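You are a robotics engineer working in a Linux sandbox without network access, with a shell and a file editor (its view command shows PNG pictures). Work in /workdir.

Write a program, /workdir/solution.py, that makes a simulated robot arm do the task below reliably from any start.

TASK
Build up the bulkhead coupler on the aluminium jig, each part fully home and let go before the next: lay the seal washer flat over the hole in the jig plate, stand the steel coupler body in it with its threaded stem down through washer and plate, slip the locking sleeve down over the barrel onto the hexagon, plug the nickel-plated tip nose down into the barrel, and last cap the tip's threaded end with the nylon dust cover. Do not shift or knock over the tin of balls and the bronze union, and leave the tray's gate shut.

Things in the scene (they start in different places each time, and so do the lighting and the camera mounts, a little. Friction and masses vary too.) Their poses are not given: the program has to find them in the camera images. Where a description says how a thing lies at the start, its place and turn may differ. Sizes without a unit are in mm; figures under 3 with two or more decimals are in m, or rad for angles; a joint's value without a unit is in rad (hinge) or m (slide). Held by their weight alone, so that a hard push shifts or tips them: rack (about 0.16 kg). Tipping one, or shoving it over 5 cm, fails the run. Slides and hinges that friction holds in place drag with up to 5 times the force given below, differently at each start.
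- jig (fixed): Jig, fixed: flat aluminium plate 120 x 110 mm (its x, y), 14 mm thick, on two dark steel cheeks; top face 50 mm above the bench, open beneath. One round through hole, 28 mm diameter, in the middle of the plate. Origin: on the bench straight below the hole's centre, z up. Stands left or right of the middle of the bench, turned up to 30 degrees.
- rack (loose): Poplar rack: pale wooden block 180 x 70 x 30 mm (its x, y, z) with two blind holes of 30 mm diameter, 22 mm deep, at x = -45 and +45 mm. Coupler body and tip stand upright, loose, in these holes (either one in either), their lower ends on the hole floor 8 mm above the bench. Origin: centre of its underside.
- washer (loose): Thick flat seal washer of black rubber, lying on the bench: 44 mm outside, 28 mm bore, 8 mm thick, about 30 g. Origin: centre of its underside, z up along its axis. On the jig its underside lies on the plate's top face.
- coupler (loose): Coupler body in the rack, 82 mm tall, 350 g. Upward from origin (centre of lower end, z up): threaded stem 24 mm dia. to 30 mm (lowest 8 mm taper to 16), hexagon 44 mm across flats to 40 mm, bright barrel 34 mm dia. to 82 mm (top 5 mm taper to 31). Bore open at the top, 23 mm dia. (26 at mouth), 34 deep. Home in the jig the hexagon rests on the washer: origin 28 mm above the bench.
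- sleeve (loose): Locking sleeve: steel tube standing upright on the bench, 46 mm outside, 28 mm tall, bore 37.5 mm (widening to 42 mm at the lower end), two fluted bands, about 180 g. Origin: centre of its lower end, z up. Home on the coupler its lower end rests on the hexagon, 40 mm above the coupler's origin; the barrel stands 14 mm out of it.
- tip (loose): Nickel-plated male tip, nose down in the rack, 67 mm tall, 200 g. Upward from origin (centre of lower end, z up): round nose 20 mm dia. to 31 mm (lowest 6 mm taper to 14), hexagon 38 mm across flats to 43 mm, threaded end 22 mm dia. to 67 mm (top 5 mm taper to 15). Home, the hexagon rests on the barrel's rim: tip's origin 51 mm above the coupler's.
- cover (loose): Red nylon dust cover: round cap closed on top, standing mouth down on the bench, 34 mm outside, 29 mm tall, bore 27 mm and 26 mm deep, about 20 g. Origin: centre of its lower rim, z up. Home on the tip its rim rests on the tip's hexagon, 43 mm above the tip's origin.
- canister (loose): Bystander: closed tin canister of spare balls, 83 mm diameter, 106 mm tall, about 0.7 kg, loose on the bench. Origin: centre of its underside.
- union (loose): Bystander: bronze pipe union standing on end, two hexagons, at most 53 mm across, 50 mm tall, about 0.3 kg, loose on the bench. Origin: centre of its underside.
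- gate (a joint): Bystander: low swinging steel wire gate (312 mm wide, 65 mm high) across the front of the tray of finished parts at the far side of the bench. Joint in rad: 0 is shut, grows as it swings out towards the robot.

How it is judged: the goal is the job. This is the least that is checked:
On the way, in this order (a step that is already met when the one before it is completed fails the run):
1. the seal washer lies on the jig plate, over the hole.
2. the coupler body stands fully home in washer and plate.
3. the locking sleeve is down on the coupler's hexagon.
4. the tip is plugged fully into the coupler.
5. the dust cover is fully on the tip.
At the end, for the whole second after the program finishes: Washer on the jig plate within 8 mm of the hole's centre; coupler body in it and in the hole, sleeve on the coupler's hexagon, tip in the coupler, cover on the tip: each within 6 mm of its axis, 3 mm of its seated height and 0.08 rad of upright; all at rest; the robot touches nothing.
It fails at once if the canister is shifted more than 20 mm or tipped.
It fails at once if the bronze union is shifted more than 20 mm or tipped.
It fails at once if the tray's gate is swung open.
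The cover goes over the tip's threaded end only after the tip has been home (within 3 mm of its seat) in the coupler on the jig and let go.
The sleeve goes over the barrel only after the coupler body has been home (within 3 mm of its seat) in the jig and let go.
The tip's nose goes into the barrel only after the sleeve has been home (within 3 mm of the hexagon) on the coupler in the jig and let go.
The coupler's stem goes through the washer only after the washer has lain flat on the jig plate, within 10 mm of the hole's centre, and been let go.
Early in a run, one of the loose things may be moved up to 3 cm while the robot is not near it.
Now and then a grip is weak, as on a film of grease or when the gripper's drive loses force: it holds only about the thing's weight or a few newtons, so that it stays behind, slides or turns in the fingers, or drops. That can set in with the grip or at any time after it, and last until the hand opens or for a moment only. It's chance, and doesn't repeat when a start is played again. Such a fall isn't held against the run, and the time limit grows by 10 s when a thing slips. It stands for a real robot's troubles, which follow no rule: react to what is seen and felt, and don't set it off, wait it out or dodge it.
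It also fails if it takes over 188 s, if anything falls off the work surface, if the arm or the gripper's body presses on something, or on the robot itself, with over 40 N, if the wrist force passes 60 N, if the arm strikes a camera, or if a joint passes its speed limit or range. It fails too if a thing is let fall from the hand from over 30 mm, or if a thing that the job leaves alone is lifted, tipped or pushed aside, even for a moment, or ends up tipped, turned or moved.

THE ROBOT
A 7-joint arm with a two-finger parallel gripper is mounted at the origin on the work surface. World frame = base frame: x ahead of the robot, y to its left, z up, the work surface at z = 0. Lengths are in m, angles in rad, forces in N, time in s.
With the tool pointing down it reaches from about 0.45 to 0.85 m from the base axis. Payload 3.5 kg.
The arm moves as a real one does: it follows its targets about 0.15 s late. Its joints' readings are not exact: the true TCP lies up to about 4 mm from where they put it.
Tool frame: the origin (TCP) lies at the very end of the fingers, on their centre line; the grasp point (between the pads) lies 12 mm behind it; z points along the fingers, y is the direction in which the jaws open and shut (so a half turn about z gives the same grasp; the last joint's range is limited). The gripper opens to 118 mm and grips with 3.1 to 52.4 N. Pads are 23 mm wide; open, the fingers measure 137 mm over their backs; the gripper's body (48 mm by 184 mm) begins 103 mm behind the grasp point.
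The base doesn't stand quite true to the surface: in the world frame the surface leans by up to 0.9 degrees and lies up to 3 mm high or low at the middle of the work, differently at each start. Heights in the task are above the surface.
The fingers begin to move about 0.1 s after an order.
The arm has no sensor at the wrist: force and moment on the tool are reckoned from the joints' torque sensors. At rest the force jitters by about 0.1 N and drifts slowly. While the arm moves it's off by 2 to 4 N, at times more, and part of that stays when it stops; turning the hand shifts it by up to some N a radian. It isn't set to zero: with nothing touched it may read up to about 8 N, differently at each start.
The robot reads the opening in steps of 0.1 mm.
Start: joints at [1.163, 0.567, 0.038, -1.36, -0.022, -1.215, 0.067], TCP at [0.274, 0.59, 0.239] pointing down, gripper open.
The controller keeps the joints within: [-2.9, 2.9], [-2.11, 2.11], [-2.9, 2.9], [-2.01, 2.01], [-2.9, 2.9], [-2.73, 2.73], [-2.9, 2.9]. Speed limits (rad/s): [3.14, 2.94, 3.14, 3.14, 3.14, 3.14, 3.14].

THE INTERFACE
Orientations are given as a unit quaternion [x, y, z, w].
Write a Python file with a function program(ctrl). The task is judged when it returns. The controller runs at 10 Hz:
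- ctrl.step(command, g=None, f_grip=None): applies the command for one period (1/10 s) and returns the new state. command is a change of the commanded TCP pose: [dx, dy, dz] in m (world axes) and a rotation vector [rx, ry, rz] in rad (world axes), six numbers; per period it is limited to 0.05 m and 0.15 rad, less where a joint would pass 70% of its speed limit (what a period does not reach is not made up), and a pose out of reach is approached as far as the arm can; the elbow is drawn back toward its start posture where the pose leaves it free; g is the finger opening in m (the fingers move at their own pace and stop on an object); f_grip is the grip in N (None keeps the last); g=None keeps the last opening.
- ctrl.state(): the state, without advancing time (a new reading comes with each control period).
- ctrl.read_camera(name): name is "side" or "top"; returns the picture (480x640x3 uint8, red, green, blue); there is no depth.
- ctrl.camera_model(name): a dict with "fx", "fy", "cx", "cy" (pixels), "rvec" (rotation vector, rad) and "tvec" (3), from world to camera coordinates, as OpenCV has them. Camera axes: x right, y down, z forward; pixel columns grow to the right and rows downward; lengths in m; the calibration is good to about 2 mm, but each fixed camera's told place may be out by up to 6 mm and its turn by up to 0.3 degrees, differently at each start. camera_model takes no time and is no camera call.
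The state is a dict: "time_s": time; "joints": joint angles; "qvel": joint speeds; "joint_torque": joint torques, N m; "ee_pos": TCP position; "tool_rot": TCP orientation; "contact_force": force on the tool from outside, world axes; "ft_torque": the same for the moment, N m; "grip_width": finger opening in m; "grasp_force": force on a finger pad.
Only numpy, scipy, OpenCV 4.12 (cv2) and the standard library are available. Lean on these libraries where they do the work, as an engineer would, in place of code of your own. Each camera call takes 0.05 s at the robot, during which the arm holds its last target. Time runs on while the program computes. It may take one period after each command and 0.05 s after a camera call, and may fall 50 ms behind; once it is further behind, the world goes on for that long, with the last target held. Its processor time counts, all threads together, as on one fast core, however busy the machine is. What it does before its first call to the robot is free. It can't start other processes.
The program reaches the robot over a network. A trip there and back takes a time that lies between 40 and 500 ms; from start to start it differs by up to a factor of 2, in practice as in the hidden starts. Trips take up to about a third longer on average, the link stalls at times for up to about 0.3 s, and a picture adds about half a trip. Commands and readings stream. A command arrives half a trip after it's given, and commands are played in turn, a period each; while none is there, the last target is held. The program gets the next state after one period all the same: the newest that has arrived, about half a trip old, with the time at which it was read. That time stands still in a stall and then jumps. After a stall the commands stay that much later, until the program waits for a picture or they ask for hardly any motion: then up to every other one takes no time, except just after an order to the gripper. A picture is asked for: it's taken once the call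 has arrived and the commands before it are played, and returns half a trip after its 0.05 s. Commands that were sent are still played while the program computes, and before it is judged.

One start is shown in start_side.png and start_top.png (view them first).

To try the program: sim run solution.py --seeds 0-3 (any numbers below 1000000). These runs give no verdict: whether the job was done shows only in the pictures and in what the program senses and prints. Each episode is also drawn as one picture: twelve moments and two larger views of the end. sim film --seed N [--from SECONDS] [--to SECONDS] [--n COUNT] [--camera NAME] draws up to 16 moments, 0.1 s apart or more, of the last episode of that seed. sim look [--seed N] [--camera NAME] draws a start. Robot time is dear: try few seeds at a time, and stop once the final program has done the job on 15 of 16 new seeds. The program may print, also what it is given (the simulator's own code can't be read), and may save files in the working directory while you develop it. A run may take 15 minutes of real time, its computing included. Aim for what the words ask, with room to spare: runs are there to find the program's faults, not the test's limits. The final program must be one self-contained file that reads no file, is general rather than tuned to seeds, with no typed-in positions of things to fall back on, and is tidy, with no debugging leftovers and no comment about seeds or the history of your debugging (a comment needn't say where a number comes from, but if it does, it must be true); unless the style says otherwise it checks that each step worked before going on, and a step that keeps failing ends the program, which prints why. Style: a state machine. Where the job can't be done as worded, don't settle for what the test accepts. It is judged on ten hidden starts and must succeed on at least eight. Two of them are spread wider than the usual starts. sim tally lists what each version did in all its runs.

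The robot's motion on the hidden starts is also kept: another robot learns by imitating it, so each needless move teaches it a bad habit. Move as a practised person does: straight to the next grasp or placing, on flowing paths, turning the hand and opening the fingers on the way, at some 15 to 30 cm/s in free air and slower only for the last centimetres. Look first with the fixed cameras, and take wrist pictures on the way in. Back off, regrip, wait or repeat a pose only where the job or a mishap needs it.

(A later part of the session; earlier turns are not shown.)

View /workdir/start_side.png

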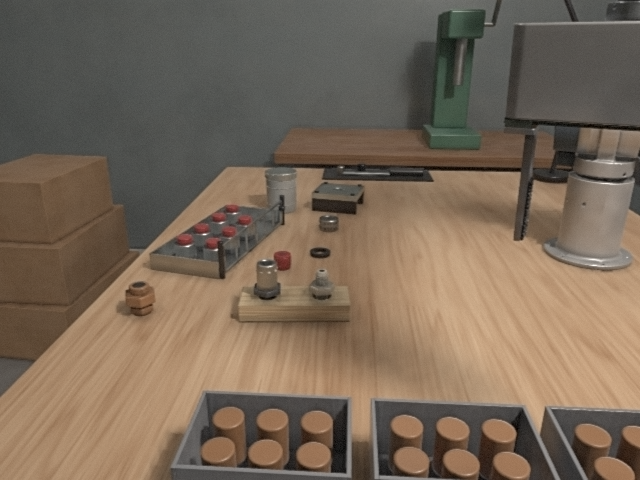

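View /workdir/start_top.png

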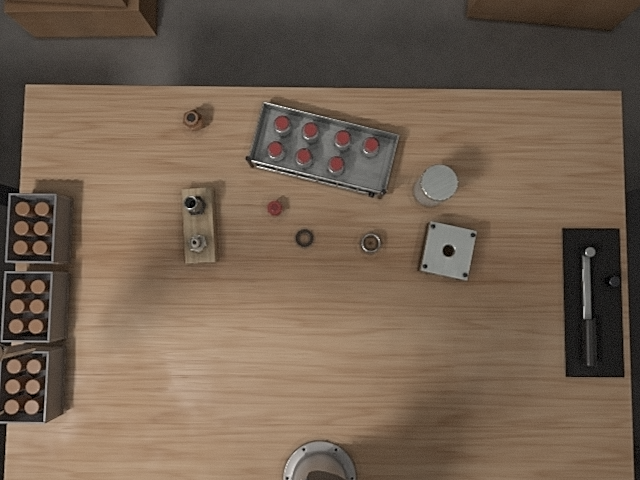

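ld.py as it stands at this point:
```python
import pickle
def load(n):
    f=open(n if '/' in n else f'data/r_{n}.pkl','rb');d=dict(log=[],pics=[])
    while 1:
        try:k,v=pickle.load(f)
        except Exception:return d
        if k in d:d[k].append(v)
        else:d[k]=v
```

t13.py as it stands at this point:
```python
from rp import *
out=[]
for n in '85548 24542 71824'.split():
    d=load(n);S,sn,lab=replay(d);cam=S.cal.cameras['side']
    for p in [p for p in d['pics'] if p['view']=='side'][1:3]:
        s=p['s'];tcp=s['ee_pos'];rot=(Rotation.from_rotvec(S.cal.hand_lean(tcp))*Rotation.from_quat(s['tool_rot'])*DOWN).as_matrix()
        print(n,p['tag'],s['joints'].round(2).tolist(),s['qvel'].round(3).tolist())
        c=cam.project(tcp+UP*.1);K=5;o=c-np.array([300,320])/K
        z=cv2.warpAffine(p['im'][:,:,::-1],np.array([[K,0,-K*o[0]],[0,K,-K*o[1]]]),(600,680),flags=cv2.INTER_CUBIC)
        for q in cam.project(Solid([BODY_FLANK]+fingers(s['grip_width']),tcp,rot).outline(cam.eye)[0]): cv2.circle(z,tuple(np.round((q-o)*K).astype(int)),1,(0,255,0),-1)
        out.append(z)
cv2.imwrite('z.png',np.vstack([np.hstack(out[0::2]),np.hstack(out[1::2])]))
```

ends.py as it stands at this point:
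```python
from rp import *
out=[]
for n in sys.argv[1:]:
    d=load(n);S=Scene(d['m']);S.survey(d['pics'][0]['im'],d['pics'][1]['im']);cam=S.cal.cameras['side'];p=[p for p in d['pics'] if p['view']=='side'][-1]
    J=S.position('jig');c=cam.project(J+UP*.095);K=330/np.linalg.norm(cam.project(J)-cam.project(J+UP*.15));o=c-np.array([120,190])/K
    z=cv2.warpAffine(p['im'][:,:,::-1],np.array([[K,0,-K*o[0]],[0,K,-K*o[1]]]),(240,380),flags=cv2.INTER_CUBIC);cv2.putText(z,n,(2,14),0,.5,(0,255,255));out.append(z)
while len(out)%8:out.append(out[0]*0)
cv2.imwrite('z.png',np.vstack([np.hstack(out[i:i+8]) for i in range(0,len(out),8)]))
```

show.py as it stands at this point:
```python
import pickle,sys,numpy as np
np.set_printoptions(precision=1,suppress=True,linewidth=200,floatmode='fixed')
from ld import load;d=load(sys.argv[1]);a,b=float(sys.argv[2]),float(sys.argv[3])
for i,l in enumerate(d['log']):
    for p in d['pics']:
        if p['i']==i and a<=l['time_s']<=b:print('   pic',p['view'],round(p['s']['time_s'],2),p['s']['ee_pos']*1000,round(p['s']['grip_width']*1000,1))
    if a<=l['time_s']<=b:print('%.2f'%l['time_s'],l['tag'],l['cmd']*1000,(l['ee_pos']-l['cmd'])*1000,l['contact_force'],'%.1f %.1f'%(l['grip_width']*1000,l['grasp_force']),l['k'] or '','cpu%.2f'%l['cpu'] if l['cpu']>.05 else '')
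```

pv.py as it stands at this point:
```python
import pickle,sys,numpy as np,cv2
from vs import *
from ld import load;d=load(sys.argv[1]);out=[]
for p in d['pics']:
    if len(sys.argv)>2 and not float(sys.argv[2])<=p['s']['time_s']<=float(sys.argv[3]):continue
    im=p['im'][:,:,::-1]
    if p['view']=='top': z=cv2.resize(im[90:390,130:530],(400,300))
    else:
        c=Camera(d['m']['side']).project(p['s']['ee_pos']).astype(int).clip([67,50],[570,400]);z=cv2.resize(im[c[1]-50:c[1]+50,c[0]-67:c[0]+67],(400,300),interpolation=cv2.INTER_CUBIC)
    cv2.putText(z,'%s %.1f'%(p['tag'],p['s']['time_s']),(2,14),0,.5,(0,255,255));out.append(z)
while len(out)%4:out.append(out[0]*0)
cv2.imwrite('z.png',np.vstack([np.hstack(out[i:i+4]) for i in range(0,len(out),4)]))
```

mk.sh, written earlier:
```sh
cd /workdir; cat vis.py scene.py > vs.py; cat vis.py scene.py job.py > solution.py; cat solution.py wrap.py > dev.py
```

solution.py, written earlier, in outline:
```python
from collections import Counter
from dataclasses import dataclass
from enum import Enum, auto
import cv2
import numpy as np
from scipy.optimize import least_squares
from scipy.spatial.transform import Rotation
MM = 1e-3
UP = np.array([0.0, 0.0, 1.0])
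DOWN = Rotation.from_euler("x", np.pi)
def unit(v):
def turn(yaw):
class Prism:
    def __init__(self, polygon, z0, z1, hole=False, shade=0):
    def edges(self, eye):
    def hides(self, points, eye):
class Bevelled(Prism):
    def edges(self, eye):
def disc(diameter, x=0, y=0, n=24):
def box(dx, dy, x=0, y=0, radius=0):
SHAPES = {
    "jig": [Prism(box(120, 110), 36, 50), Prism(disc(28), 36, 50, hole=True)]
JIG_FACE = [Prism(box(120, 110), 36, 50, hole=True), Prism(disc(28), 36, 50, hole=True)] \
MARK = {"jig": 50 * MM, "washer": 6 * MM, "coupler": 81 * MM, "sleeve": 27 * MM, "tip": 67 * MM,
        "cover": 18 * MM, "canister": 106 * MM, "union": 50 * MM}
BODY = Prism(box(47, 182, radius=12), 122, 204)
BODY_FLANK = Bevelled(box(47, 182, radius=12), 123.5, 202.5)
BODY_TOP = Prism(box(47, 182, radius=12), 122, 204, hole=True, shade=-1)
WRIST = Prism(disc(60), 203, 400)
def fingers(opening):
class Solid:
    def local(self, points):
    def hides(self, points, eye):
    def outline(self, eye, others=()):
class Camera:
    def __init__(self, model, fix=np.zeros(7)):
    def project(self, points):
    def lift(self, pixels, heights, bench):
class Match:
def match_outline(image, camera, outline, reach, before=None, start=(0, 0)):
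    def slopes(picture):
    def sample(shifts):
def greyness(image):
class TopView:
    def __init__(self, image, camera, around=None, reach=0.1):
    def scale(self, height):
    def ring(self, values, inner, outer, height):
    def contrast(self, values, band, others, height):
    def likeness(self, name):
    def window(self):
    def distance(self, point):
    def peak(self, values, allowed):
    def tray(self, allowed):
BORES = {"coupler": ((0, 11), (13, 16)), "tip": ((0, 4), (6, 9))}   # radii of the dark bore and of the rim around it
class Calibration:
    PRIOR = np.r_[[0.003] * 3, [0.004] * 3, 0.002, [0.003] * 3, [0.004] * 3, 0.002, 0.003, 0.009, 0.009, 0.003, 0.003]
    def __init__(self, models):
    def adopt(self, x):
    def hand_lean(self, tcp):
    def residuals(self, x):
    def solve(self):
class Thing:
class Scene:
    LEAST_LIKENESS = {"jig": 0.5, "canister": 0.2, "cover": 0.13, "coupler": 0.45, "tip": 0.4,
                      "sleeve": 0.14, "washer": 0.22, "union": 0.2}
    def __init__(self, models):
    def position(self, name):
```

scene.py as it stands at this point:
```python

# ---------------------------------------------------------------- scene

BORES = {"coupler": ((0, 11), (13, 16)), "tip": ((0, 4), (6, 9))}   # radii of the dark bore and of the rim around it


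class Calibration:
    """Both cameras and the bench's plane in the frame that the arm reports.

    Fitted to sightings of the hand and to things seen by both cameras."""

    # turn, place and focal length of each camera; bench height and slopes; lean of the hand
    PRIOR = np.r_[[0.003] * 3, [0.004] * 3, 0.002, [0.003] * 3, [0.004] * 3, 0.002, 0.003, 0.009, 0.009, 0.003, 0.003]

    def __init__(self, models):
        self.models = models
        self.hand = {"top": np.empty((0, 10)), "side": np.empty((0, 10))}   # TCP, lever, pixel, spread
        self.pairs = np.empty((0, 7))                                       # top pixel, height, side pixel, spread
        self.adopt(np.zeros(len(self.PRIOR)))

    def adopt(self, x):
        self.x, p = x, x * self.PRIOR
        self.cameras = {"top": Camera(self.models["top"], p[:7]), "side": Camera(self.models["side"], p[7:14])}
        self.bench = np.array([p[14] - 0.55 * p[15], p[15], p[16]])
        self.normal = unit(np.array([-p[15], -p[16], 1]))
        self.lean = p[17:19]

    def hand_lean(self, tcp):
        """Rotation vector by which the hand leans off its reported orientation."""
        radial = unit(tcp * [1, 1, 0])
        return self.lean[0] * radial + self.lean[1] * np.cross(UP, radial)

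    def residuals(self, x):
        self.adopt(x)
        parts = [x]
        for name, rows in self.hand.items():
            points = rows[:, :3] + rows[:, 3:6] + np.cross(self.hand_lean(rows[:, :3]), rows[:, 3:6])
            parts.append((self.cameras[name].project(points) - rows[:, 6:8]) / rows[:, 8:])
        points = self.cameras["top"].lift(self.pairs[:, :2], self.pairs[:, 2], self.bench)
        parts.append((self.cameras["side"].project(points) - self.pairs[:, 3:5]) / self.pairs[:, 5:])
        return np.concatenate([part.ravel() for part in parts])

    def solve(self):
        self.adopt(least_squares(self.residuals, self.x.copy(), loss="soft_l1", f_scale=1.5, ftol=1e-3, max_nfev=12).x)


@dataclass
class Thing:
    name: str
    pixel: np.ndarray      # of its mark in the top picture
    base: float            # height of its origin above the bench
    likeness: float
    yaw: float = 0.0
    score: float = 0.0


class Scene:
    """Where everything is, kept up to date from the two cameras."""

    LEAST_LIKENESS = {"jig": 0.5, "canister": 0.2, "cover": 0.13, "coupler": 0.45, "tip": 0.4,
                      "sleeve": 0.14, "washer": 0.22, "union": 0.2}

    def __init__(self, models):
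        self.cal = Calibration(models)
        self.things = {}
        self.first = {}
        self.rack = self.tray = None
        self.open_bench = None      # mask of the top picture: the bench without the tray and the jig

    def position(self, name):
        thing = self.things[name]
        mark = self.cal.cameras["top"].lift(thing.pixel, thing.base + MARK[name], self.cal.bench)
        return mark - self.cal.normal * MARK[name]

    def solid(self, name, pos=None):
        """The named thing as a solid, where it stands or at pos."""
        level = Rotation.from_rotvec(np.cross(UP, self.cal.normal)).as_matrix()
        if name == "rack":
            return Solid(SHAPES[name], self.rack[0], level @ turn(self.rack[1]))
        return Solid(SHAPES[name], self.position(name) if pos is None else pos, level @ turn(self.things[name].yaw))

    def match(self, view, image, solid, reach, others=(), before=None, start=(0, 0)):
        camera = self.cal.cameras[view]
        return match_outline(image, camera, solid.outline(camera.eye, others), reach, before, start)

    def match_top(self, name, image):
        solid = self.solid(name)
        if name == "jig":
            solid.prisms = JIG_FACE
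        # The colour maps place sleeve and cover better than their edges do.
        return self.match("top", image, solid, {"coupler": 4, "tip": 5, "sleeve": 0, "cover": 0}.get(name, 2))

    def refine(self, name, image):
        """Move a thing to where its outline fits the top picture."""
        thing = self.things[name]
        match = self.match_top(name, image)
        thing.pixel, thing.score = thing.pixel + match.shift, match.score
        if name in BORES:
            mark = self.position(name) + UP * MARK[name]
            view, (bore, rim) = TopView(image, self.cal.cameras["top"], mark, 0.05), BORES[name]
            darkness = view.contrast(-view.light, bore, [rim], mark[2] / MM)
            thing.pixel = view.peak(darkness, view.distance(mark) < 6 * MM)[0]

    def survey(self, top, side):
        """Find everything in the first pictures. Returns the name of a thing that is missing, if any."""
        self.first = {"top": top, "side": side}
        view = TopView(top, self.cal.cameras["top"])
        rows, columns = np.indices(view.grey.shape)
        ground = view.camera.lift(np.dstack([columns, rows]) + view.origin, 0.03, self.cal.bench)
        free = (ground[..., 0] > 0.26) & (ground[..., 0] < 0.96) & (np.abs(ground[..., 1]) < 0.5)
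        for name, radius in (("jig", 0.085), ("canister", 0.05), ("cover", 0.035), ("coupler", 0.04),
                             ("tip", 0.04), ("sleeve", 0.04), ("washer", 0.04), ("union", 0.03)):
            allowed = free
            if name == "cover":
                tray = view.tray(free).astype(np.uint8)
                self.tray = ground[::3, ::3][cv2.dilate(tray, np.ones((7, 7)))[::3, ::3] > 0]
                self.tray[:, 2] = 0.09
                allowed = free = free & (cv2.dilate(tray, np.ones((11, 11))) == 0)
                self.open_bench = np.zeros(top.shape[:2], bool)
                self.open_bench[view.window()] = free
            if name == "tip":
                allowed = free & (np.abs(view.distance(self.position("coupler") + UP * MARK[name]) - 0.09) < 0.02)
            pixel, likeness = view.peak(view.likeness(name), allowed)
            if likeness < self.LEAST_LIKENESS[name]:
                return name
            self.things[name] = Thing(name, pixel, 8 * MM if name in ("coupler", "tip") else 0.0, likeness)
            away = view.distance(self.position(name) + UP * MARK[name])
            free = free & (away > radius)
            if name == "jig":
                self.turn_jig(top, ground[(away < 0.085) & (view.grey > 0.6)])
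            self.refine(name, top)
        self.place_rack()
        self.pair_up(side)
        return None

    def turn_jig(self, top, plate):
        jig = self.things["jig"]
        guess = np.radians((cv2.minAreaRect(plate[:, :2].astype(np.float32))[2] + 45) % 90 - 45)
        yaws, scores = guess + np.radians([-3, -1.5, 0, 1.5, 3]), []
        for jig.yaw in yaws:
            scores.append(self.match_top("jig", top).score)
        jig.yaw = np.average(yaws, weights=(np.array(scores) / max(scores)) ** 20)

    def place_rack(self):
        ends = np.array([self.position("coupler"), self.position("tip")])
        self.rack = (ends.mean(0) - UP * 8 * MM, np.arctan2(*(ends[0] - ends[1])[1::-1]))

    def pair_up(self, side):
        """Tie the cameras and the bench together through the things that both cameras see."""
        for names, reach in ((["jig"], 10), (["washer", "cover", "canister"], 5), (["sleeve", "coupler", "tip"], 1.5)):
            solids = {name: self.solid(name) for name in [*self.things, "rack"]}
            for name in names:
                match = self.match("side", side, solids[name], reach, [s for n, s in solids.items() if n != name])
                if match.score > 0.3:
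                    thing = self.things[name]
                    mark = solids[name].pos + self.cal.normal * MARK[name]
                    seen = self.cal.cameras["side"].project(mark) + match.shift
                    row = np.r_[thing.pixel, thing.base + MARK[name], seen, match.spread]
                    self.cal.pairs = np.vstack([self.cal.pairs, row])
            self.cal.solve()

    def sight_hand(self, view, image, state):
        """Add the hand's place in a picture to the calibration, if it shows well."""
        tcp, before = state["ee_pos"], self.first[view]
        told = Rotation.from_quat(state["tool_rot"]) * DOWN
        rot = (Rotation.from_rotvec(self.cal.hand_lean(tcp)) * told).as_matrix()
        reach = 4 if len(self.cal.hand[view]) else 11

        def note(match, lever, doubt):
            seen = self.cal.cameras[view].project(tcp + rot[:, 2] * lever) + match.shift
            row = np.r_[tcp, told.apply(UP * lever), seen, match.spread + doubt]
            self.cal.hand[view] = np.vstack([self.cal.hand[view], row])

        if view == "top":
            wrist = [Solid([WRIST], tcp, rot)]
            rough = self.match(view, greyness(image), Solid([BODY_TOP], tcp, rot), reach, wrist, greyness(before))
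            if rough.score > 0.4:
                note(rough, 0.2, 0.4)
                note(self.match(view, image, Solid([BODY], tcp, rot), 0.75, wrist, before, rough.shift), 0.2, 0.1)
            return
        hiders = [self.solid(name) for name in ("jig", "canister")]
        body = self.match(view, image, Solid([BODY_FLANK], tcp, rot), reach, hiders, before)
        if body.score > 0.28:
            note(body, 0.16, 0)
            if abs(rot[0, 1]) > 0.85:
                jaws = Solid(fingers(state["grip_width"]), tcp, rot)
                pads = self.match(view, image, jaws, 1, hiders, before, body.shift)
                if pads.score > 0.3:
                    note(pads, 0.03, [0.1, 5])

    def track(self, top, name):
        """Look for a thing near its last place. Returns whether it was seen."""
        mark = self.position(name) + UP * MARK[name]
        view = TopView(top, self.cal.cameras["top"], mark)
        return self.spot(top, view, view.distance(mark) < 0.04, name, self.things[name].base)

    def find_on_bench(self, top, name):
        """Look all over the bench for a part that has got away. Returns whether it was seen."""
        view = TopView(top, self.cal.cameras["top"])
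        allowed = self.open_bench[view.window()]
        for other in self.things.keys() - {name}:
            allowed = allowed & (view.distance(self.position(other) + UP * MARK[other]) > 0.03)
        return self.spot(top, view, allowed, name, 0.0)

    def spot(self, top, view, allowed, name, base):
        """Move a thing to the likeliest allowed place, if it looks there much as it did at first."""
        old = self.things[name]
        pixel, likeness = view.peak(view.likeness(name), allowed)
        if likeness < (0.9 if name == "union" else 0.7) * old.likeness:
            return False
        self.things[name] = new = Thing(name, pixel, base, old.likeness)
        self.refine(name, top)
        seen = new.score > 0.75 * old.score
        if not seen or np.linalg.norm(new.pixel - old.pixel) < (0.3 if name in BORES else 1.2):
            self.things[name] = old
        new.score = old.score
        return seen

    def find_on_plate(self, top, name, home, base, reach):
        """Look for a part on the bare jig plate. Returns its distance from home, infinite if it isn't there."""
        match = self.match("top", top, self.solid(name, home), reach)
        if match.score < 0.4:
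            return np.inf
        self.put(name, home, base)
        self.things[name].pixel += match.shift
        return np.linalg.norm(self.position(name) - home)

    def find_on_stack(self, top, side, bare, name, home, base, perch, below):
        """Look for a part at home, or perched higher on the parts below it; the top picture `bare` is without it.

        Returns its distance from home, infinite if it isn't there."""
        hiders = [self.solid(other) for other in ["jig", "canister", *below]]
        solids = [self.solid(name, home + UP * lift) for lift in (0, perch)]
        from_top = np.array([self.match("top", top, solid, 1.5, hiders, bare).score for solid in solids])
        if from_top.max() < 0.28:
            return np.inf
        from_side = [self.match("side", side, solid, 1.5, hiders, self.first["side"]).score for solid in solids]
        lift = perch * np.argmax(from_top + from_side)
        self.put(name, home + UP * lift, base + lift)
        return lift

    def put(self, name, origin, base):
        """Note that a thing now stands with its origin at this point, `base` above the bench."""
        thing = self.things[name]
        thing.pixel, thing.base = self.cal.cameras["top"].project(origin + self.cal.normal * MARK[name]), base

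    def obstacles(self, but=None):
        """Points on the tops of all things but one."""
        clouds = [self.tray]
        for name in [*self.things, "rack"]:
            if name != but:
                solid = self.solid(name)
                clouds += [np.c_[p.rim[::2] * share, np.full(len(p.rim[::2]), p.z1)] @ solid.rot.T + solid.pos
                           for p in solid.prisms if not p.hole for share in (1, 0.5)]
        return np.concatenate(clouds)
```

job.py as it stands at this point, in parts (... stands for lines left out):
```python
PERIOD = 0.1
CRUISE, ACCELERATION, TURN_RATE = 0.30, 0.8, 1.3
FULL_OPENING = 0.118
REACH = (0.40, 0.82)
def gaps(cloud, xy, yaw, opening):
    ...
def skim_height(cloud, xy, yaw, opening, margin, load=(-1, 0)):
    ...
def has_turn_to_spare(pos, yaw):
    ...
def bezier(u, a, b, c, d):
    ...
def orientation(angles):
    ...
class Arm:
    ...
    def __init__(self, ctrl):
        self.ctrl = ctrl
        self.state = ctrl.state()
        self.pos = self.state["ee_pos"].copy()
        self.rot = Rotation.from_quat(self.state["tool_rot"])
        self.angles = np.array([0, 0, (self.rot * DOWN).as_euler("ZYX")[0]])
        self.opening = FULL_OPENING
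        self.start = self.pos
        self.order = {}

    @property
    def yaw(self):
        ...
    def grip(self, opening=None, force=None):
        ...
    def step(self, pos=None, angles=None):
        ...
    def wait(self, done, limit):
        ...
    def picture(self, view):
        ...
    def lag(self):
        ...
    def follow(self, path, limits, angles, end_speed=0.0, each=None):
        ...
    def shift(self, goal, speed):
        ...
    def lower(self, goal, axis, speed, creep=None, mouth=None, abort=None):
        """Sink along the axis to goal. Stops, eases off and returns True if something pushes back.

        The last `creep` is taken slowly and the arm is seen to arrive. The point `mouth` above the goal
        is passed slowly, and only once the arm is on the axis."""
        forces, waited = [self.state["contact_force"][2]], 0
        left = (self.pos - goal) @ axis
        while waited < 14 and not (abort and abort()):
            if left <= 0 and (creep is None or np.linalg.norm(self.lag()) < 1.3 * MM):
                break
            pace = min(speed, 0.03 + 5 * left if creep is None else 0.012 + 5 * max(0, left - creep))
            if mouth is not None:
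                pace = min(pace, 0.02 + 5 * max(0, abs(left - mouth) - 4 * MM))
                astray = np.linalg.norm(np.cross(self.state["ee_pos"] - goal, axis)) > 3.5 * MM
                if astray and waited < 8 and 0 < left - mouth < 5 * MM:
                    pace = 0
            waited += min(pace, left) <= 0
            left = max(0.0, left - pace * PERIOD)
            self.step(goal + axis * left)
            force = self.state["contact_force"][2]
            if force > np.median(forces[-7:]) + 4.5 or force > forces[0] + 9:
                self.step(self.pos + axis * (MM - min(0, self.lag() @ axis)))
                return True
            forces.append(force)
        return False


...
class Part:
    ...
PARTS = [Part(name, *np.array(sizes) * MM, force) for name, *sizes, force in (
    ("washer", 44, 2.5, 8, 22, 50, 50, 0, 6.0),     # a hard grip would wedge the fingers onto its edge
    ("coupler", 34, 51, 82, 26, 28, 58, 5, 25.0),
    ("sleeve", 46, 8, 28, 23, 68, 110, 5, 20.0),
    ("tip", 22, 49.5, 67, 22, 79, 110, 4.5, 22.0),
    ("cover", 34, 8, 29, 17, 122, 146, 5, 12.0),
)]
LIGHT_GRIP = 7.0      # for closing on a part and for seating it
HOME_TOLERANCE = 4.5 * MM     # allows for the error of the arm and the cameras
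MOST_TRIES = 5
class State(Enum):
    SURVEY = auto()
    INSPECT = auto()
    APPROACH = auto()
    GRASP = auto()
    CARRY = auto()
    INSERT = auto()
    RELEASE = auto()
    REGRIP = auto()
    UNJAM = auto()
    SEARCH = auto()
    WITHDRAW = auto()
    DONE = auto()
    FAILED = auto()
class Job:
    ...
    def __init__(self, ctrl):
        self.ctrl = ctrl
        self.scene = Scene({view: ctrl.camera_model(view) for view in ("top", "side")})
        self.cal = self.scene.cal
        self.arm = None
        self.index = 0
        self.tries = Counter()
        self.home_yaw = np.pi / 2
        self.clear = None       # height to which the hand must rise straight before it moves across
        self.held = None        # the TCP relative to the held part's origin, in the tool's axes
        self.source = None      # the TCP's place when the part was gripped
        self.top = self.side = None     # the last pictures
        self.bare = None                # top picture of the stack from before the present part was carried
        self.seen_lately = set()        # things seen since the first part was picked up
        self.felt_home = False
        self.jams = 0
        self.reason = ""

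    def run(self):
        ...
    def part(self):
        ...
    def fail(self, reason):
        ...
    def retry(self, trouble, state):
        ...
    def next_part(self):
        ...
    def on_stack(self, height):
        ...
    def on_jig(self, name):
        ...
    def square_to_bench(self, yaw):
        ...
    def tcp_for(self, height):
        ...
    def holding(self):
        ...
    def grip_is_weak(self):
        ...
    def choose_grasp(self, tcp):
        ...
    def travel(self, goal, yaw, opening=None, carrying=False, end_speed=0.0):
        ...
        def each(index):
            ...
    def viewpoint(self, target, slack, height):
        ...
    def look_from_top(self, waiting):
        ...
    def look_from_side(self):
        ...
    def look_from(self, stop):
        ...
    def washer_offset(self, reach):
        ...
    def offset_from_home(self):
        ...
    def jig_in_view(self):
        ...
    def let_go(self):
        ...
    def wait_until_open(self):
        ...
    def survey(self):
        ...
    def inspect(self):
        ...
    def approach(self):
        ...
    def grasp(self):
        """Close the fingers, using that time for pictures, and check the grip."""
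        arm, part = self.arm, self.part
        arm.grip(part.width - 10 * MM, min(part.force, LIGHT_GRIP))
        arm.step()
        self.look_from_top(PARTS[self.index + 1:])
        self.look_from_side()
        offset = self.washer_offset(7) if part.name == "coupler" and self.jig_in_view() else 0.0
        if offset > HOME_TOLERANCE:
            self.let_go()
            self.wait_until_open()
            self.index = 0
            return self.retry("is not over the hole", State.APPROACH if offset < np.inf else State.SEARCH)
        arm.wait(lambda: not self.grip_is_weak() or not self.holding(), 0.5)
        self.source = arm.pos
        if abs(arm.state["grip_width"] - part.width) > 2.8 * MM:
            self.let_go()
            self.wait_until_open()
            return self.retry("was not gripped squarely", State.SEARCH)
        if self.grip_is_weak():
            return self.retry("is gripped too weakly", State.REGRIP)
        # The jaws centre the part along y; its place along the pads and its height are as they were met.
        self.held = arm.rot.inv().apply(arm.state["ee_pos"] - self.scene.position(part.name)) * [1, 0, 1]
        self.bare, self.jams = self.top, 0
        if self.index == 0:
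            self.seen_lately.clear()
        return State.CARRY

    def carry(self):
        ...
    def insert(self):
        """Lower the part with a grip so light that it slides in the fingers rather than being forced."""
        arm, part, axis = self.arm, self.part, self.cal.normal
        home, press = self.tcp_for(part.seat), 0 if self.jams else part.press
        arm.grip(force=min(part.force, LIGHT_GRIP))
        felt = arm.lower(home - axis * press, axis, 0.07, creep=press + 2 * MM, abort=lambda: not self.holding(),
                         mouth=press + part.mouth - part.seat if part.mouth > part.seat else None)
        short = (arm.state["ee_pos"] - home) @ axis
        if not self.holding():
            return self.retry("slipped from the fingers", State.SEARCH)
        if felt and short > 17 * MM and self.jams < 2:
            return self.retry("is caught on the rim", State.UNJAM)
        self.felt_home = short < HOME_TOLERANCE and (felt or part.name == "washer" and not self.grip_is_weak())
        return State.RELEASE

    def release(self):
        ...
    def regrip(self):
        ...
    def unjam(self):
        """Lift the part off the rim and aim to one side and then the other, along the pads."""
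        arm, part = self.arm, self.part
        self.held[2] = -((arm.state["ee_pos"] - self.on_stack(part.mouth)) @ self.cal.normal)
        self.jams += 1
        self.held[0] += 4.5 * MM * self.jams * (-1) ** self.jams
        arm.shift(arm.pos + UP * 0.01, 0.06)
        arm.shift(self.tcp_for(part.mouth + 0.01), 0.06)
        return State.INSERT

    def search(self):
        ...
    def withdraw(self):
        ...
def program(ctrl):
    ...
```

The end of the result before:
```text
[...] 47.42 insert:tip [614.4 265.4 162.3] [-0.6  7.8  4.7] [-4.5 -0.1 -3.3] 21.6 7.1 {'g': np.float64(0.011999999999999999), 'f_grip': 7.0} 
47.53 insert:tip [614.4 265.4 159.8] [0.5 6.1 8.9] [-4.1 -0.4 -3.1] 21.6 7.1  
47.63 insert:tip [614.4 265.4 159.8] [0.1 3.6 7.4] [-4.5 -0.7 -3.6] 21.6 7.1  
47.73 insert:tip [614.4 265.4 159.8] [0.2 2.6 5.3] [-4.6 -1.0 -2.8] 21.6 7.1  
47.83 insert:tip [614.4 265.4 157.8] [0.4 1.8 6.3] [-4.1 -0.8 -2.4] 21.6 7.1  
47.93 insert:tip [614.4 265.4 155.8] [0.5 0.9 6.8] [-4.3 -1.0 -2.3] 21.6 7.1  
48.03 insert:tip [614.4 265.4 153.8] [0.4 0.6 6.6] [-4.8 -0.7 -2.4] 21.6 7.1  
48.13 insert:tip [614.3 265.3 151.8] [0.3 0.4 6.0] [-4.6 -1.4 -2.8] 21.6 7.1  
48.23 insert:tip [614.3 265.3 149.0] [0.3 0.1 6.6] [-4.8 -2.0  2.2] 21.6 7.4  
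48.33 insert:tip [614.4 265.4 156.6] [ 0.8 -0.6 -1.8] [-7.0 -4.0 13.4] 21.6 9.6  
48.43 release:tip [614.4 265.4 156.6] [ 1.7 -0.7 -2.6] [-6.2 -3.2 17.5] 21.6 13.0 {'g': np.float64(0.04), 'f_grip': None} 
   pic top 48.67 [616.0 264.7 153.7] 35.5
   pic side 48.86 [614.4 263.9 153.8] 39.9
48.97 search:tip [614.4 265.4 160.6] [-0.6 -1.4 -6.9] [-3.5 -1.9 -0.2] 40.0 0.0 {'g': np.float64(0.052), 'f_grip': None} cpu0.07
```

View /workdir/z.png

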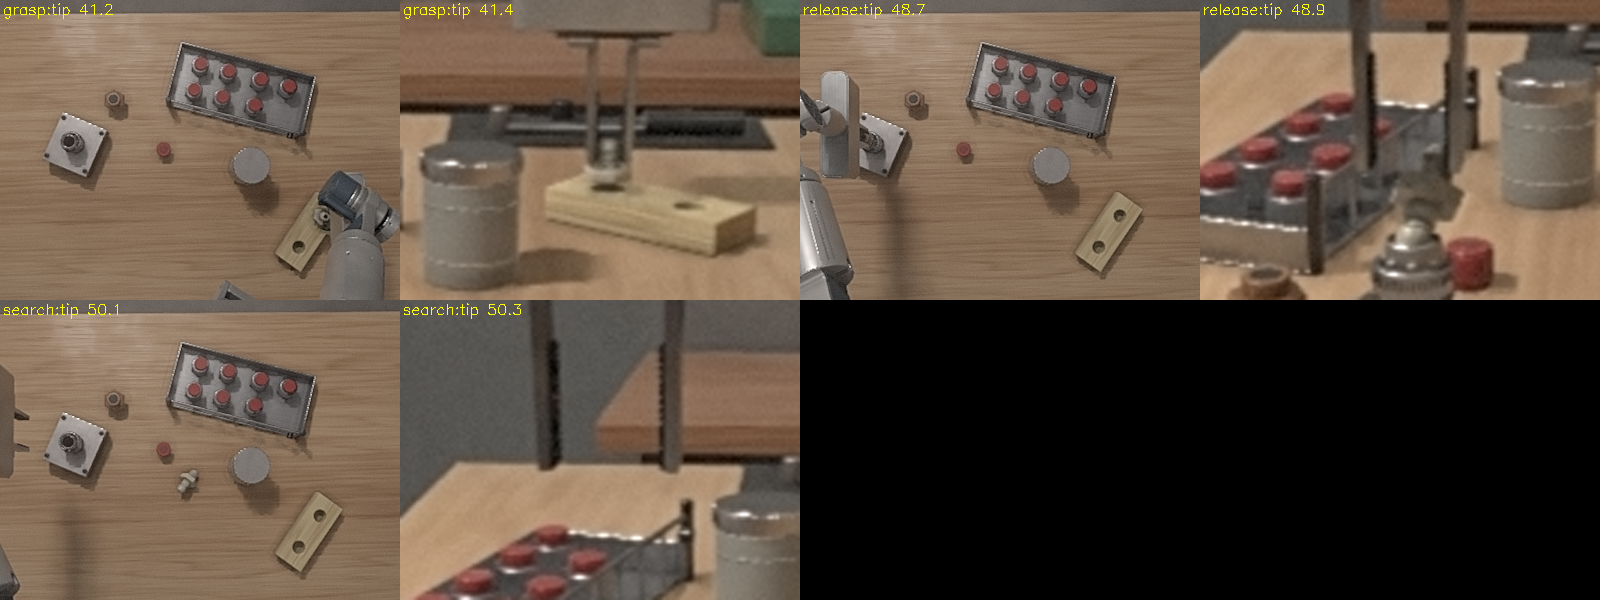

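```bash
cd /workdir && cat > t13.py <<'P'
import sys,time,numpy as np
from solution import *
from ld import load
np.set_printoptions(precision=2,suppress=True,linewidth=220)
for n in sys.argv[1:]:
    d=load(n);P=d['pics'];S=Scene(d['m']);S.survey(P[0]['im'],P[1]['im'])
    def at(p):
        S.cal.adopt(p['x']);S.things={k:Thing(**t) for k,t in p['things'].items()}
    stack=lambda h:S.position('jig')+S.cal.normal*h
    for k,p in enumerate(P):
        if p['tag'].startswith('grasp') and p['view']=='top':bare=p['im']
        if p['tag'].startswith('search') and p['view']=='top' and 'washer' not in p['tag']:
            at(p);i=[q.name for q in PARTS].index(p['tag'][7:]);part=PARTS[i]
            h=[S.solid(x) for x in['jig','canister']+[q.name for q in PARTS[:i]]]
            so=[S.solid(part.name,stack(x)) for x in(part.seat,part.mouth)]
            print(n,p['tag'],round(p['s']['time_s'],1),'top',np.array([S.match('top',p['im'],s,1.5,h,bare).score for s in so]),'side',np.array([S.match('side',P[k+1]['im'],s,1.5,h,S.first['side']).score for s in so]))
P
python3 t13.py 11848 16646 60890; python3 ends.py 11848
```

View /workdir/z.png

```text
11848 search:tip 48.0 top [0.44 0.25] side [0.43 0.15]
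11848 search:cover 54.3 top [0.1  0.08] side [0.25 0.08]
16646 search:coupler 28.6 top [0.45 0.35] side [0.4  0.14]
16646 search:sleeve 37.1 top [0.42 0.31] side [0.48 0.16]
16646 search:tip 50.1 top [0.38 0.29] side [0.19 0.13]
16646 search:cover 57.3 top [0.19 0.13] side [0.12 0.08]
16646 search:cover 59.9 top [0.16 0.12] side [0.12 0.08]
60890 search:tip 30.8 top [0.14 0.12] side [0.09 0.07]
```

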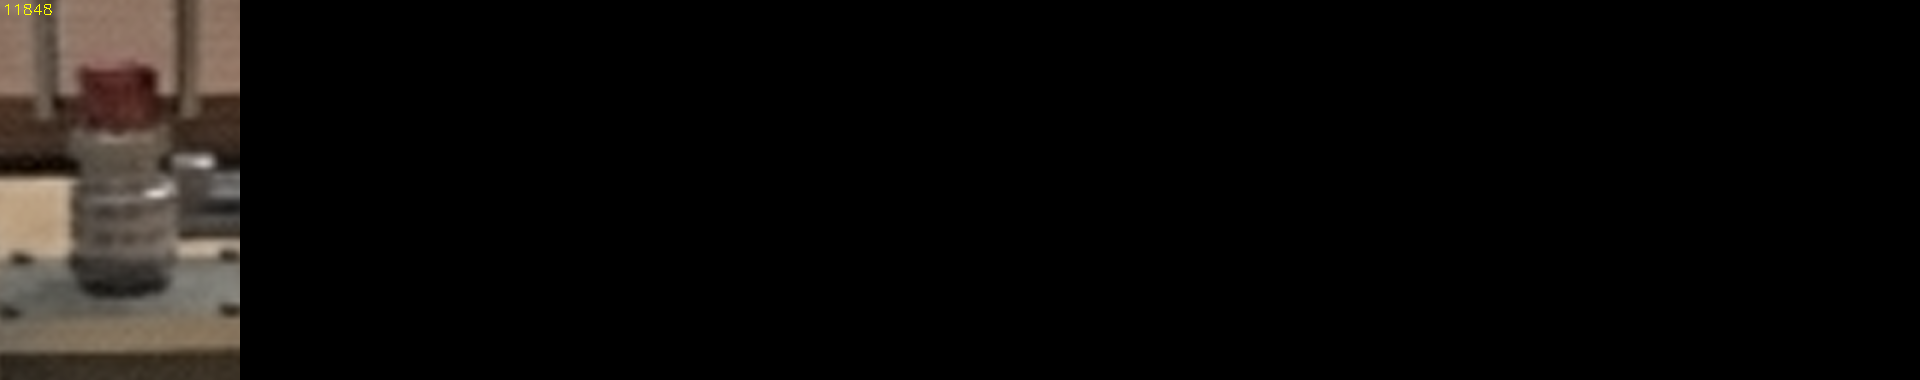

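```bash
cd /workdir && python3 - <<'P'
def sub(f,a,b):
    t=open(f).read();assert t.count(a)==1,(t.count(a),a);open(f,'w').write(t.replace(a,b))
sub('scene.py','''        solids = [self.solid(name, home + UP * lift) for lift in (0, perch)]
        from_top = np.array([self.match("top", top, solid, 1.5, hiders, bare).score for solid in solids])
        if from_top.max() < 0.28:
            return np.inf
        from_side = [self.match("side", side, solid, 1.5, hiders, self.first["side"]).score for solid in solids]
        lift = perch * np.argmax(from_top + from_side)
''','''        scores = [self.match("top", top, solid, 1.5, hiders, bare).score
                  + self.match("side", side, solid, 1.5, hiders, self.first["side"]).score
                  for solid in (self.solid(name, home), self.solid(name, home + UP * perch))]
        if max(scores) < 0.6:
            return np.inf
        lift = perch * np.argmax(scores)
''')
sub('job.py','''* [1, 0, 1]
''','''* [1, 0, 1]
        # Fingertips that touch the plate would bind as they open.
        self.held[2] = min(self.held[2], -3.5 * MM)
''')
sub('job.py','''        felt = arm.lower(home''','''        felt = arm.lower(home''')
sub('job.py','''        forces, waited = [self.state["contact_force"][2]], 0
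''','''        forces, waited = [self.state["contact_force"]], 0
''')
sub('job.py','''            force = self.state["contact_force"][2]
            if force > np.median(forces[-7:]) + 4.5 or force > forces[0] + 9:
''','''            force = self.state["contact_force"]
            self.push = force - np.median(forces[-7:], axis=0)
            if self.push[2] > 4.5 or force[2] > forces[0][2] + 9:
''')
sub('job.py','''        self.order = {}

    @property''','''        self.order = {}
        self.push = np.zeros(3)     # the force that last rose against the sinking hand

    @property''')
sub('job.py','''        self.jams += 1
        self.held[0] += 4.5 * MM * self.jams * (-1) ** self.jams
''','''        self.jams += 1
        if self.jams == 1:
            self.dodge = np.copysign(4 * MM, arm.rot.inv().apply(arm.push)[0])
        self.held[0] += self.dodge if self.jams == 1 else -2 * self.dodge
''')
sub('job.py','"""Lift the part off the rim and aim to one side and then the other, along the pads."""','"""Lift the part off the rim and aim along the pads: first the way its taper was pushed, then the other."""')
sub('job.py','''        self.jams = 0
        self.reason''','''        self.jams, self.dodge = 0, 0.0
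        self.reason''')
P
sed -i 's/self.dodge/self.sidestep/g' job.py; sh mk.sh
(cat dev.py; echo "FAULT={'washer':('off',7),'tip':('off',-7),'cover':('early',10)}"; cat faults.py) > fb.py; sim run fb.py --seeds 21
```

```text
seed 21: ran (59.22 s, 0.28 s of it while the program computed)
  peaks (forces smoothed over 0.04 s; joint_speed as a share of its limit): {'wrist_N': 15.54, 'joint_speed': 0.28}
  printed:
    log 16646
    13.6 s: washer is not over the hole
    32.5 s: sleeve slipped from the fingers
    56.3 s: cover was not felt to be home
    Assembly finished.
seed 21 drawn, picture: /workdir/pics/film_45_21.png
1 run
```

```bash
cd /workdir && python3 show.py 16646 29.5 33.5; python3 pv.py 16646 29 40
```

View /workdir/pics/film_45_21.png

```text
29.54 approach:sleeve [612.5 250.2 138.4] [ -2.7  10.8 -39.3] [-4.0 -1.7 -1.1] 52.0 0.0  
29.67 approach:sleeve [610.7 228.3 140.7] [  1.8  33.1 -19.8] [-2.9 -0.0 -0.9] 52.0 0.0 {'g': np.float64(0.076), 'f_grip': None} 
29.77 approach:sleeve [608.4 199.7 138.0] [ 5.1 56.3 -4.4] [-4.2  0.1 -0.9] 52.0 0.0  
29.86 approach:sleeve [606.0 170.5 132.4] [ 9.0 72.6  8.5] [-3.5  1.5  0.5] 61.4 0.0  
29.97 approach:sleeve [603.6 141.7 125.2] [ 6.3 74.9 15.2] [-3.6  1.3  0.2] 74.3 0.0  
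30.07 approach:sleeve [601.3 113.2 117.0] [ 6.5 76.4 19.9] [-4.0 -0.0  0.0] 75.8 0.0  
30.15 approach:sleeve [599.0  84.9 108.0] [ 7.0 81.4 24.1] [-3.9 -0.3 -0.0] 76.0 0.0  
30.27 approach:sleeve [596.7  56.8  98.2] [ 6.8 76.4 25.1] [-3.6  0.2 -0.8] 76.0 0.0  
30.37 approach:sleeve [594.5  29.0  87.7] [ 7.0 75.1 27.1] [-5.0  0.1 -0.1] 76.0 0.0  
30.47 approach:sleeve [592.2   1.5  76.5] [ 7.4 74.0 30.1] [-4.7 -0.4  0.7] 76.0 0.0  
30.56 approach:sleeve [590.3 -22.1  65.7] [ 8.1 71.3 34.1] [-4.1 -0.5  0.9] 76.0 0.0  
30.65 approach:sleeve [589.0 -38.5  57.3] [ 7.9 61.1 34.0] [-4.7 -0.5  0.2] 76.0 0.0  
30.77 approach:sleeve [588.1 -48.9  50.7] [ 5.9 39.7 28.1] [-3.2 -0.8 -0.7] 76.0 0.0  
30.87 approach:sleeve [587.7 -54.2  44.5] [ 4.1 23.6 24.5] [-4.6 -1.7 -0.2] 76.0 0.0  
30.96 approach:sleeve [587.6 -54.2  37.5] [ 3.1 11.0 23.6] [-2.6 -1.7 -0.4] 76.0 0.0  
31.07 approach:sleeve [587.6 -54.2  30.5] [ 1.7  2.7 21.1] [-3.0 -1.4  0.9] 76.0 0.0  
31.17 approach:sleeve [587.6 -54.3  23.5] [ 1.0  0.3 19.8] [-3.3 -1.5  0.7] 76.0 0.0  
31.27 approach:sleeve [587.5 -54.3  16.5] [ 0.7  0.4 18.9] [-4.0 -1.0  0.5] 76.0 0.0  
31.37 approach:sleeve [587.5 -54.4  12.5] [ 0.5  0.7 15.4] [-4.5 -0.1  0.2] 76.0 0.0  
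31.46 grasp:sleeve [587.5 -54.4  12.5] [0.4 0.6 8.8] [-4.8 -0.2 -0.9] 76.0 0.0 {'g': np.float64(0.036), 'f_grip': 7.0} 
   pic top 31.68 [587.4 -53.9  12.7] 61.6
   pic side 31.92 [587.8 -54.0  12.6] 44.9
32.01 carry:sleeve [587.5 -54.4  16.3] [ 0.2  0.3 -3.8] [-5.5 -1.5 -0.7] 44.7 7.0 {'g': np.float64(0.036), 'f_grip': 20.0} cpu0.07
32.11 carry:sleeve [587.5 -54.4  27.0] [  0.2   0.3 -14.4] [-5.3 -1.5 -0.5] 44.7 7.1  
32.20 carry:sleeve [587.5 -54.4  37.5] [  0.3   0.3 -24.9] [-5.5 -1.7 -0.4] 44.7 7.1  
32.32 carry:sleeve [588.1 -47.7  44.9] [ -2.5  -5.9 -27.7] [-4.8 -1.7 -1.2] 44.7 7.1  
32.41 carry:sleeve [589.3 -32.8  54.4] [ -5.8 -20.6 -27.8] [-4.8 -0.8 -0.9] 44.6 7.1  
32.52 carry:sleeve [591.2 -10.4  66.2] [ -6.0 -41.9 -27.6] [-4.4 -1.6 -0.9] 37.6 0.0  
32.62 search:sleeve [591.2 -10.4  69.9] [ -3.7 -31.6 -21.4] [-3.6 -2.5 -1.6] 36.2 0.0 {'g': np.float64(0.076), 'f_grip': None} 
32.70 search:sleeve [591.2 -10.4  80.7] [ -1.8 -15.8 -23.6] [-4.3  0.0  0.6] 36.0 0.0  
32.82 search:sleeve [591.2 -10.4  95.7] [  0.2  -0.5 -29.0] [-3.1 -0.1  0.5] 45.4 0.0  
32.91 search:sleeve [591.0  -7.0 107.1] [ -0.1  -1.5 -33.8] [-3.8 -0.6 -0.0] 64.9 0.0  
33.02 search:sleeve [590.5   4.4 121.8] [  0.4 -12.9 -36.0] [-3.7 -1.0 -0.2] 74.9 0.0  
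33.12 search:sleeve [589.7  22.1 140.4] [  1.8 -29.7 -40.9] [-4.6 -2.8 -1.6] 75.9 0.0  
33.22 search:sleeve [588.8  42.6 160.1] [  2.3 -43.9 -47.2] [-3.9 -1.9 -2.1] 76.0 0.0  
33.32 search:sleeve [587.9  63.4 179.6] [  2.5 -51.8 -50.6] [-4.5 -0.8 -0.9] 76.0 0.0  
33.40 search:sleeve [587.0  84.1 199.1] [  2.9 -58.3 -54.6] [-3.9 -0.6 -1.0] 76.0 0.0
```

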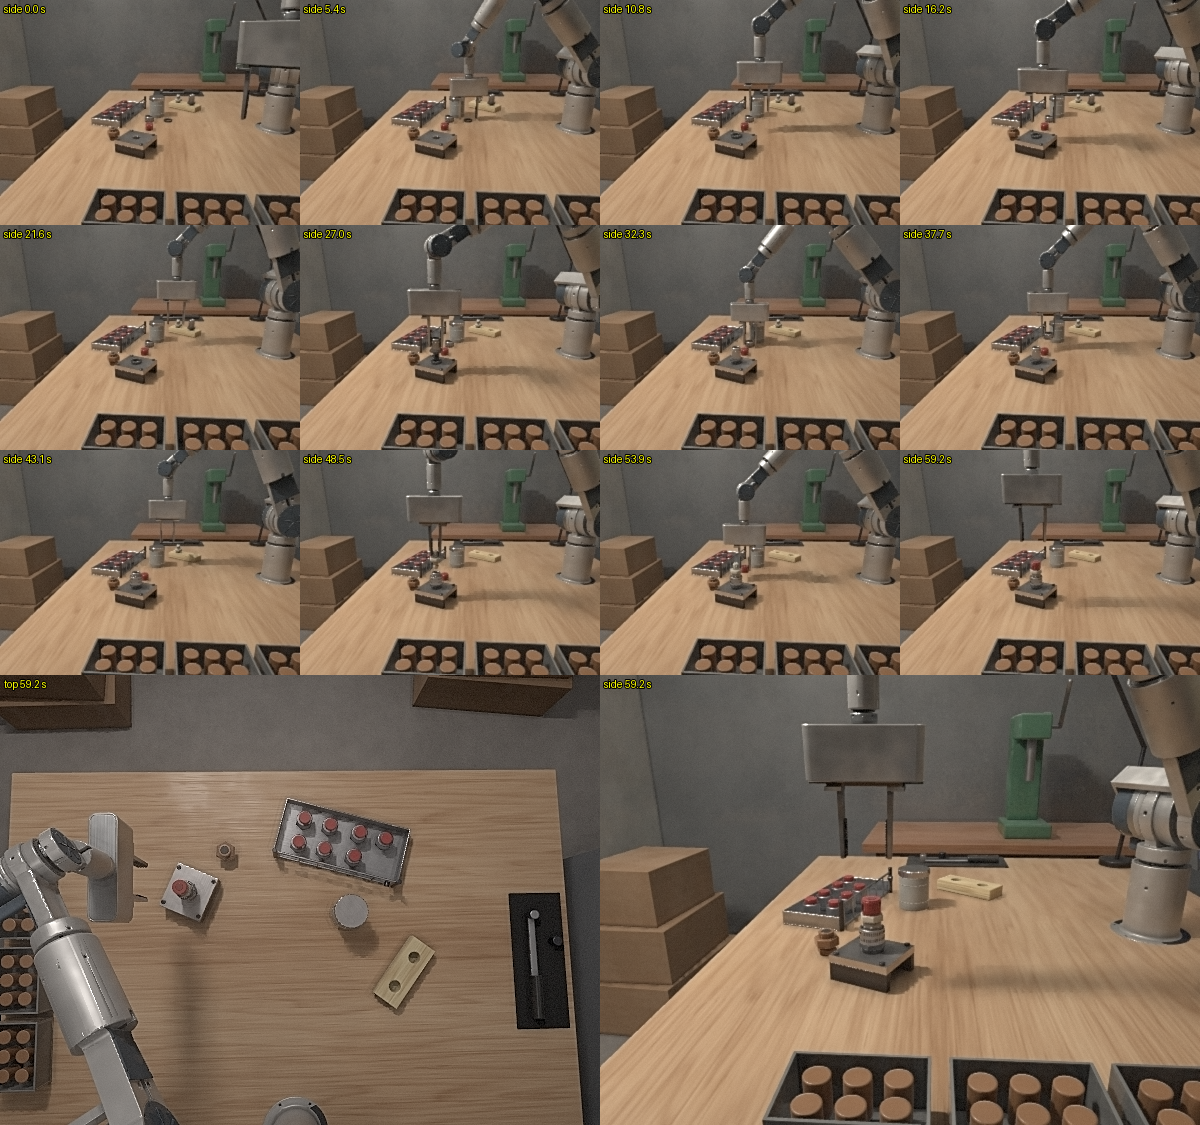

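```bash
cd /workdir && python3 -m pyflakes solution.py; awk 'length>120' solution.py; grep -n "print(" solution.py; grep -n "^# ----" -B3 -A2 solution.py; sed -n '/^class Job/,$p' solution.py | sed -n '/---- states/,$p'; python3 - <<'P'
import re,ast
t=open('solution.py').read()
for n in set(re.findall(r'def (\w+)',t))|set(re.findall(r'(?m)^([A-Z_]+) =',t))|set(re.findall(r'self\.(\w+)',t)):
    if len(re.findall(r'\b'+n+r'\b',t))<2:print('once',n)
P
```

```text
770:        print("Assembly finished." if state is State.DONE else f"Stopped: {self.reason}.")
783:        print(f"{self.arm.state['time_s']:.1f} s: {self.part.name} {trouble}")
27-    return Rotation.from_euler("z", yaw).as_matrix()
28-
29-
30:# ---------------------------------------------------------------- shapes
31-
32-class Prism:
--
144-        return points[seen], unit(rows[seen, 3:6]) @ self.rot.T, rows[seen, 6:] @ self.rot.T
145-
146-
147:# ---------------------------------------------------------------- cameras
148-
149-class Camera:
--
307-
308-
309-
310:# ---------------------------------------------------------------- scene
311-
312-BORES = {"coupler": ((0, 11), (13, 16)), "tip": ((0, 4), (6, 9))}   # radii of the dark bore and of the rim around it
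--
563-        return np.concatenate(clouds)
564-
565-
566:# ---------------------------------------------------------------- motion
567-
568-PERIOD = 0.1
--
699-        return False
700-
701-
702:# ---------------------------------------------------------------- the job
703-
704-@dataclass(frozen=True)
    # ---- states

    def survey(self):
        missing = self.scene.survey(self.ctrl.read_camera("top"), self.ctrl.read_camera("side"))
        self.arm = Arm(self.ctrl)
        if missing:
            return self.fail(f"the {missing} is not to be seen")
        places = [self.scene.position(name) for name in ["jig"] + [part.name for part in PARTS]]
        if not all(has_turn_to_spare(place, self.home_yaw) for place in places):
            self.home_yaw = -np.pi / 2
        return State.INSPECT

    def inspect(self):
        """Stop just short of the part, where both cameras see the hand and the part is still in view."""
        stop = self.viewpoint(self.scene.position(self.part.name), 0.012, 0.05)
        if self.part.name in self.look_from(stop):
            return State.APPROACH
        return self.retry("is out of sight", State.SEARCH)

    def approach(self):
        arm, part, axis = self.arm, self.part, self.cal.normal
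        tcp = self.scene.position(part.name) + axis * part.grip
        yaw, opening = self.choose_grasp(tcp)
        self.travel(tcp + axis * (part.height - part.grip + 12 * MM), yaw, opening, end_speed=0.07)
        if arm.lower(tcp, axis, 0.07, creep={"washer": 7 * MM, "tip": MM}.get(part.name)):
            early = (arm.state["ee_pos"] - tcp) @ axis
            arm.step(arm.pos + axis * 2 * MM)
            if early > 3 * MM:
                self.clear = arm.pos[2] + part.height
                return self.retry("is not where it was seen", State.SEARCH)
        return State.GRASP

    def grasp(self):
        """Close the fingers, using that time for pictures, and check the grip."""
        arm, part = self.arm, self.part
        arm.grip(part.width - 10 * MM, min(part.force, LIGHT_GRIP))
        arm.step()
        self.look_from_top(PARTS[self.index + 1:])
        self.look_from_side()
        offset = self.washer_offset(7) if part.name == "coupler" and self.jig_in_view() else 0.0
        if offset > HOME_TOLERANCE:
            self.let_go()
            self.wait_until_open()
            self.index = 0
            return self.retry("is not over the hole", State.APPROACH if offset < np.inf else State.SEARCH)
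        arm.wait(lambda: not self.grip_is_weak() or not self.holding(), 0.5)
        self.source = arm.pos
        if abs(arm.state["grip_width"] - part.width) > 2.8 * MM:
            self.let_go()
            self.wait_until_open()
            return self.retry("was not gripped squarely", State.SEARCH)
        if self.grip_is_weak():
            return self.retry("is gripped too weakly", State.REGRIP)
        # The jaws centre the part along y; its place along the pads and its height are as they were met.
        self.held = arm.rot.inv().apply(arm.state["ee_pos"] - self.scene.position(part.name)) * [1, 0, 1]
        # Fingertips that touch the plate would bind as they open.
        self.held[2] = min(self.held[2], -3.5 * MM)
        self.bare, self.jams = self.top, 0
        if self.index == 0:
            self.seen_lately.clear()
        return State.CARRY

    def carry(self):
        arm, part = self.arm, self.part
        arm.grip(force=part.force)
        self.clear = arm.pos[2] + (0.04 if part.name in BORES else 0.025)
        if self.travel(self.tcp_for(part.mouth + 0.02), self.home_yaw, carrying=True, end_speed=0.07):
            return State.INSERT
        if self.holding():
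            return self.retry("is slipping", State.REGRIP)
        return self.retry("slipped from the fingers", State.SEARCH)

    def insert(self):
        """Lower the part with a grip so light that it slides in the fingers rather than being forced."""
        arm, part, axis = self.arm, self.part, self.cal.normal
        home, press = self.tcp_for(part.seat), 0 if self.jams else part.press
        arm.grip(force=min(part.force, LIGHT_GRIP))
        felt = arm.lower(home - axis * press, axis, 0.07, creep=press + 2 * MM, abort=lambda: not self.holding(),
                         mouth=press + part.mouth - part.seat if part.mouth > part.seat else None)
        short = (arm.state["ee_pos"] - home) @ axis
        if not self.holding():
            return self.retry("slipped from the fingers", State.SEARCH)
        if felt and short > 17 * MM and self.jams < 2:
            return self.retry("is caught on the rim", State.UNJAM)
        self.felt_home = short < HOME_TOLERANCE and (felt or part.name == "washer" and not self.grip_is_weak())
        return State.RELEASE

    def release(self):
        """Open the fingers, using that time for pictures. A part that wasn't felt to be home must be seen to be."""
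        self.let_go()
        self.look_from_top(PARTS[self.index + 1:])
        self.look_from_side()
        self.wait_until_open()
        return self.next_part() if self.felt_home else self.retry("was not felt to be home", State.SEARCH)

    def regrip(self):
        """Set the part back down where it was taken from, open the fingers and grip it anew."""
        arm, axis = self.arm, self.cal.normal
        arm.wait(lambda: np.linalg.norm(arm.lag()) < 5 * MM, 0.4)
        if self.holding():
            arm.shift(self.source + axis * ((arm.pos - self.source) @ axis), 0.1)
            arm.lower(self.source, axis, 0.04, creep=2 * MM, abort=lambda: not self.holding())
        if not self.holding():
            return State.SEARCH
        self.let_go()
        self.wait_until_open()
        arm.lower(self.source, axis, 0.05)
        return State.GRASP

    def unjam(self):
        """Lift the part off the rim and aim along the pads: first the way its taper was pushed, then the other."""
        arm, part = self.arm, self.part
        self.held[2] = -((arm.state["ee_pos"] - self.on_stack(part.mouth)) @ self.cal.normal)
        self.jams += 1
        if self.jams == 1:
            self.sidestep = np.copysign(4 * MM, arm.rot.inv().apply(arm.push)[0])
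        self.held[0] += self.sidestep if self.jams == 1 else -2 * self.sidestep
        arm.shift(arm.pos + UP * 0.01, 0.06)
        arm.shift(self.tcp_for(part.mouth + 0.01), 0.06)
        return State.INSERT

    def search(self):
        """Stand back, farther if need be, and look for the part: where it was, on the jig, all over the bench."""
        arm, part = self.arm, self.part
        arm.grip(part.width + 30 * MM)
        self.clear = self.clear or arm.pos[2] + part.height - part.grip + 0.012
        for stop in (self.viewpoint(arm.state["ee_pos"] * [1, 1, 0], 0.08, 0.24), arm.start):
            seen = self.look_from(stop)
            if part.name in seen and not self.on_jig(part.name):
                return State.APPROACH
            offset = self.offset_from_home() if self.jig_in_view() else np.inf
            if offset < HOME_TOLERANCE:
                return self.next_part()
            if offset < np.inf or (part.name not in BORES and self.scene.find_on_bench(self.top, part.name)):
                return State.APPROACH
        return self.fail(f"the {part.name} is not to be found standing upright")

    def withdraw(self):
        if self.clear:
            self.arm.shift(self.arm.pos + UP * 0.06, 0.2)
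        return State.DONE


def program(ctrl):
    Job(ctrl).run()
once withdraw
once carry
once grasp
once search
once approach
once inspect
once program
once insert
once regrip
once release
once unjam
```

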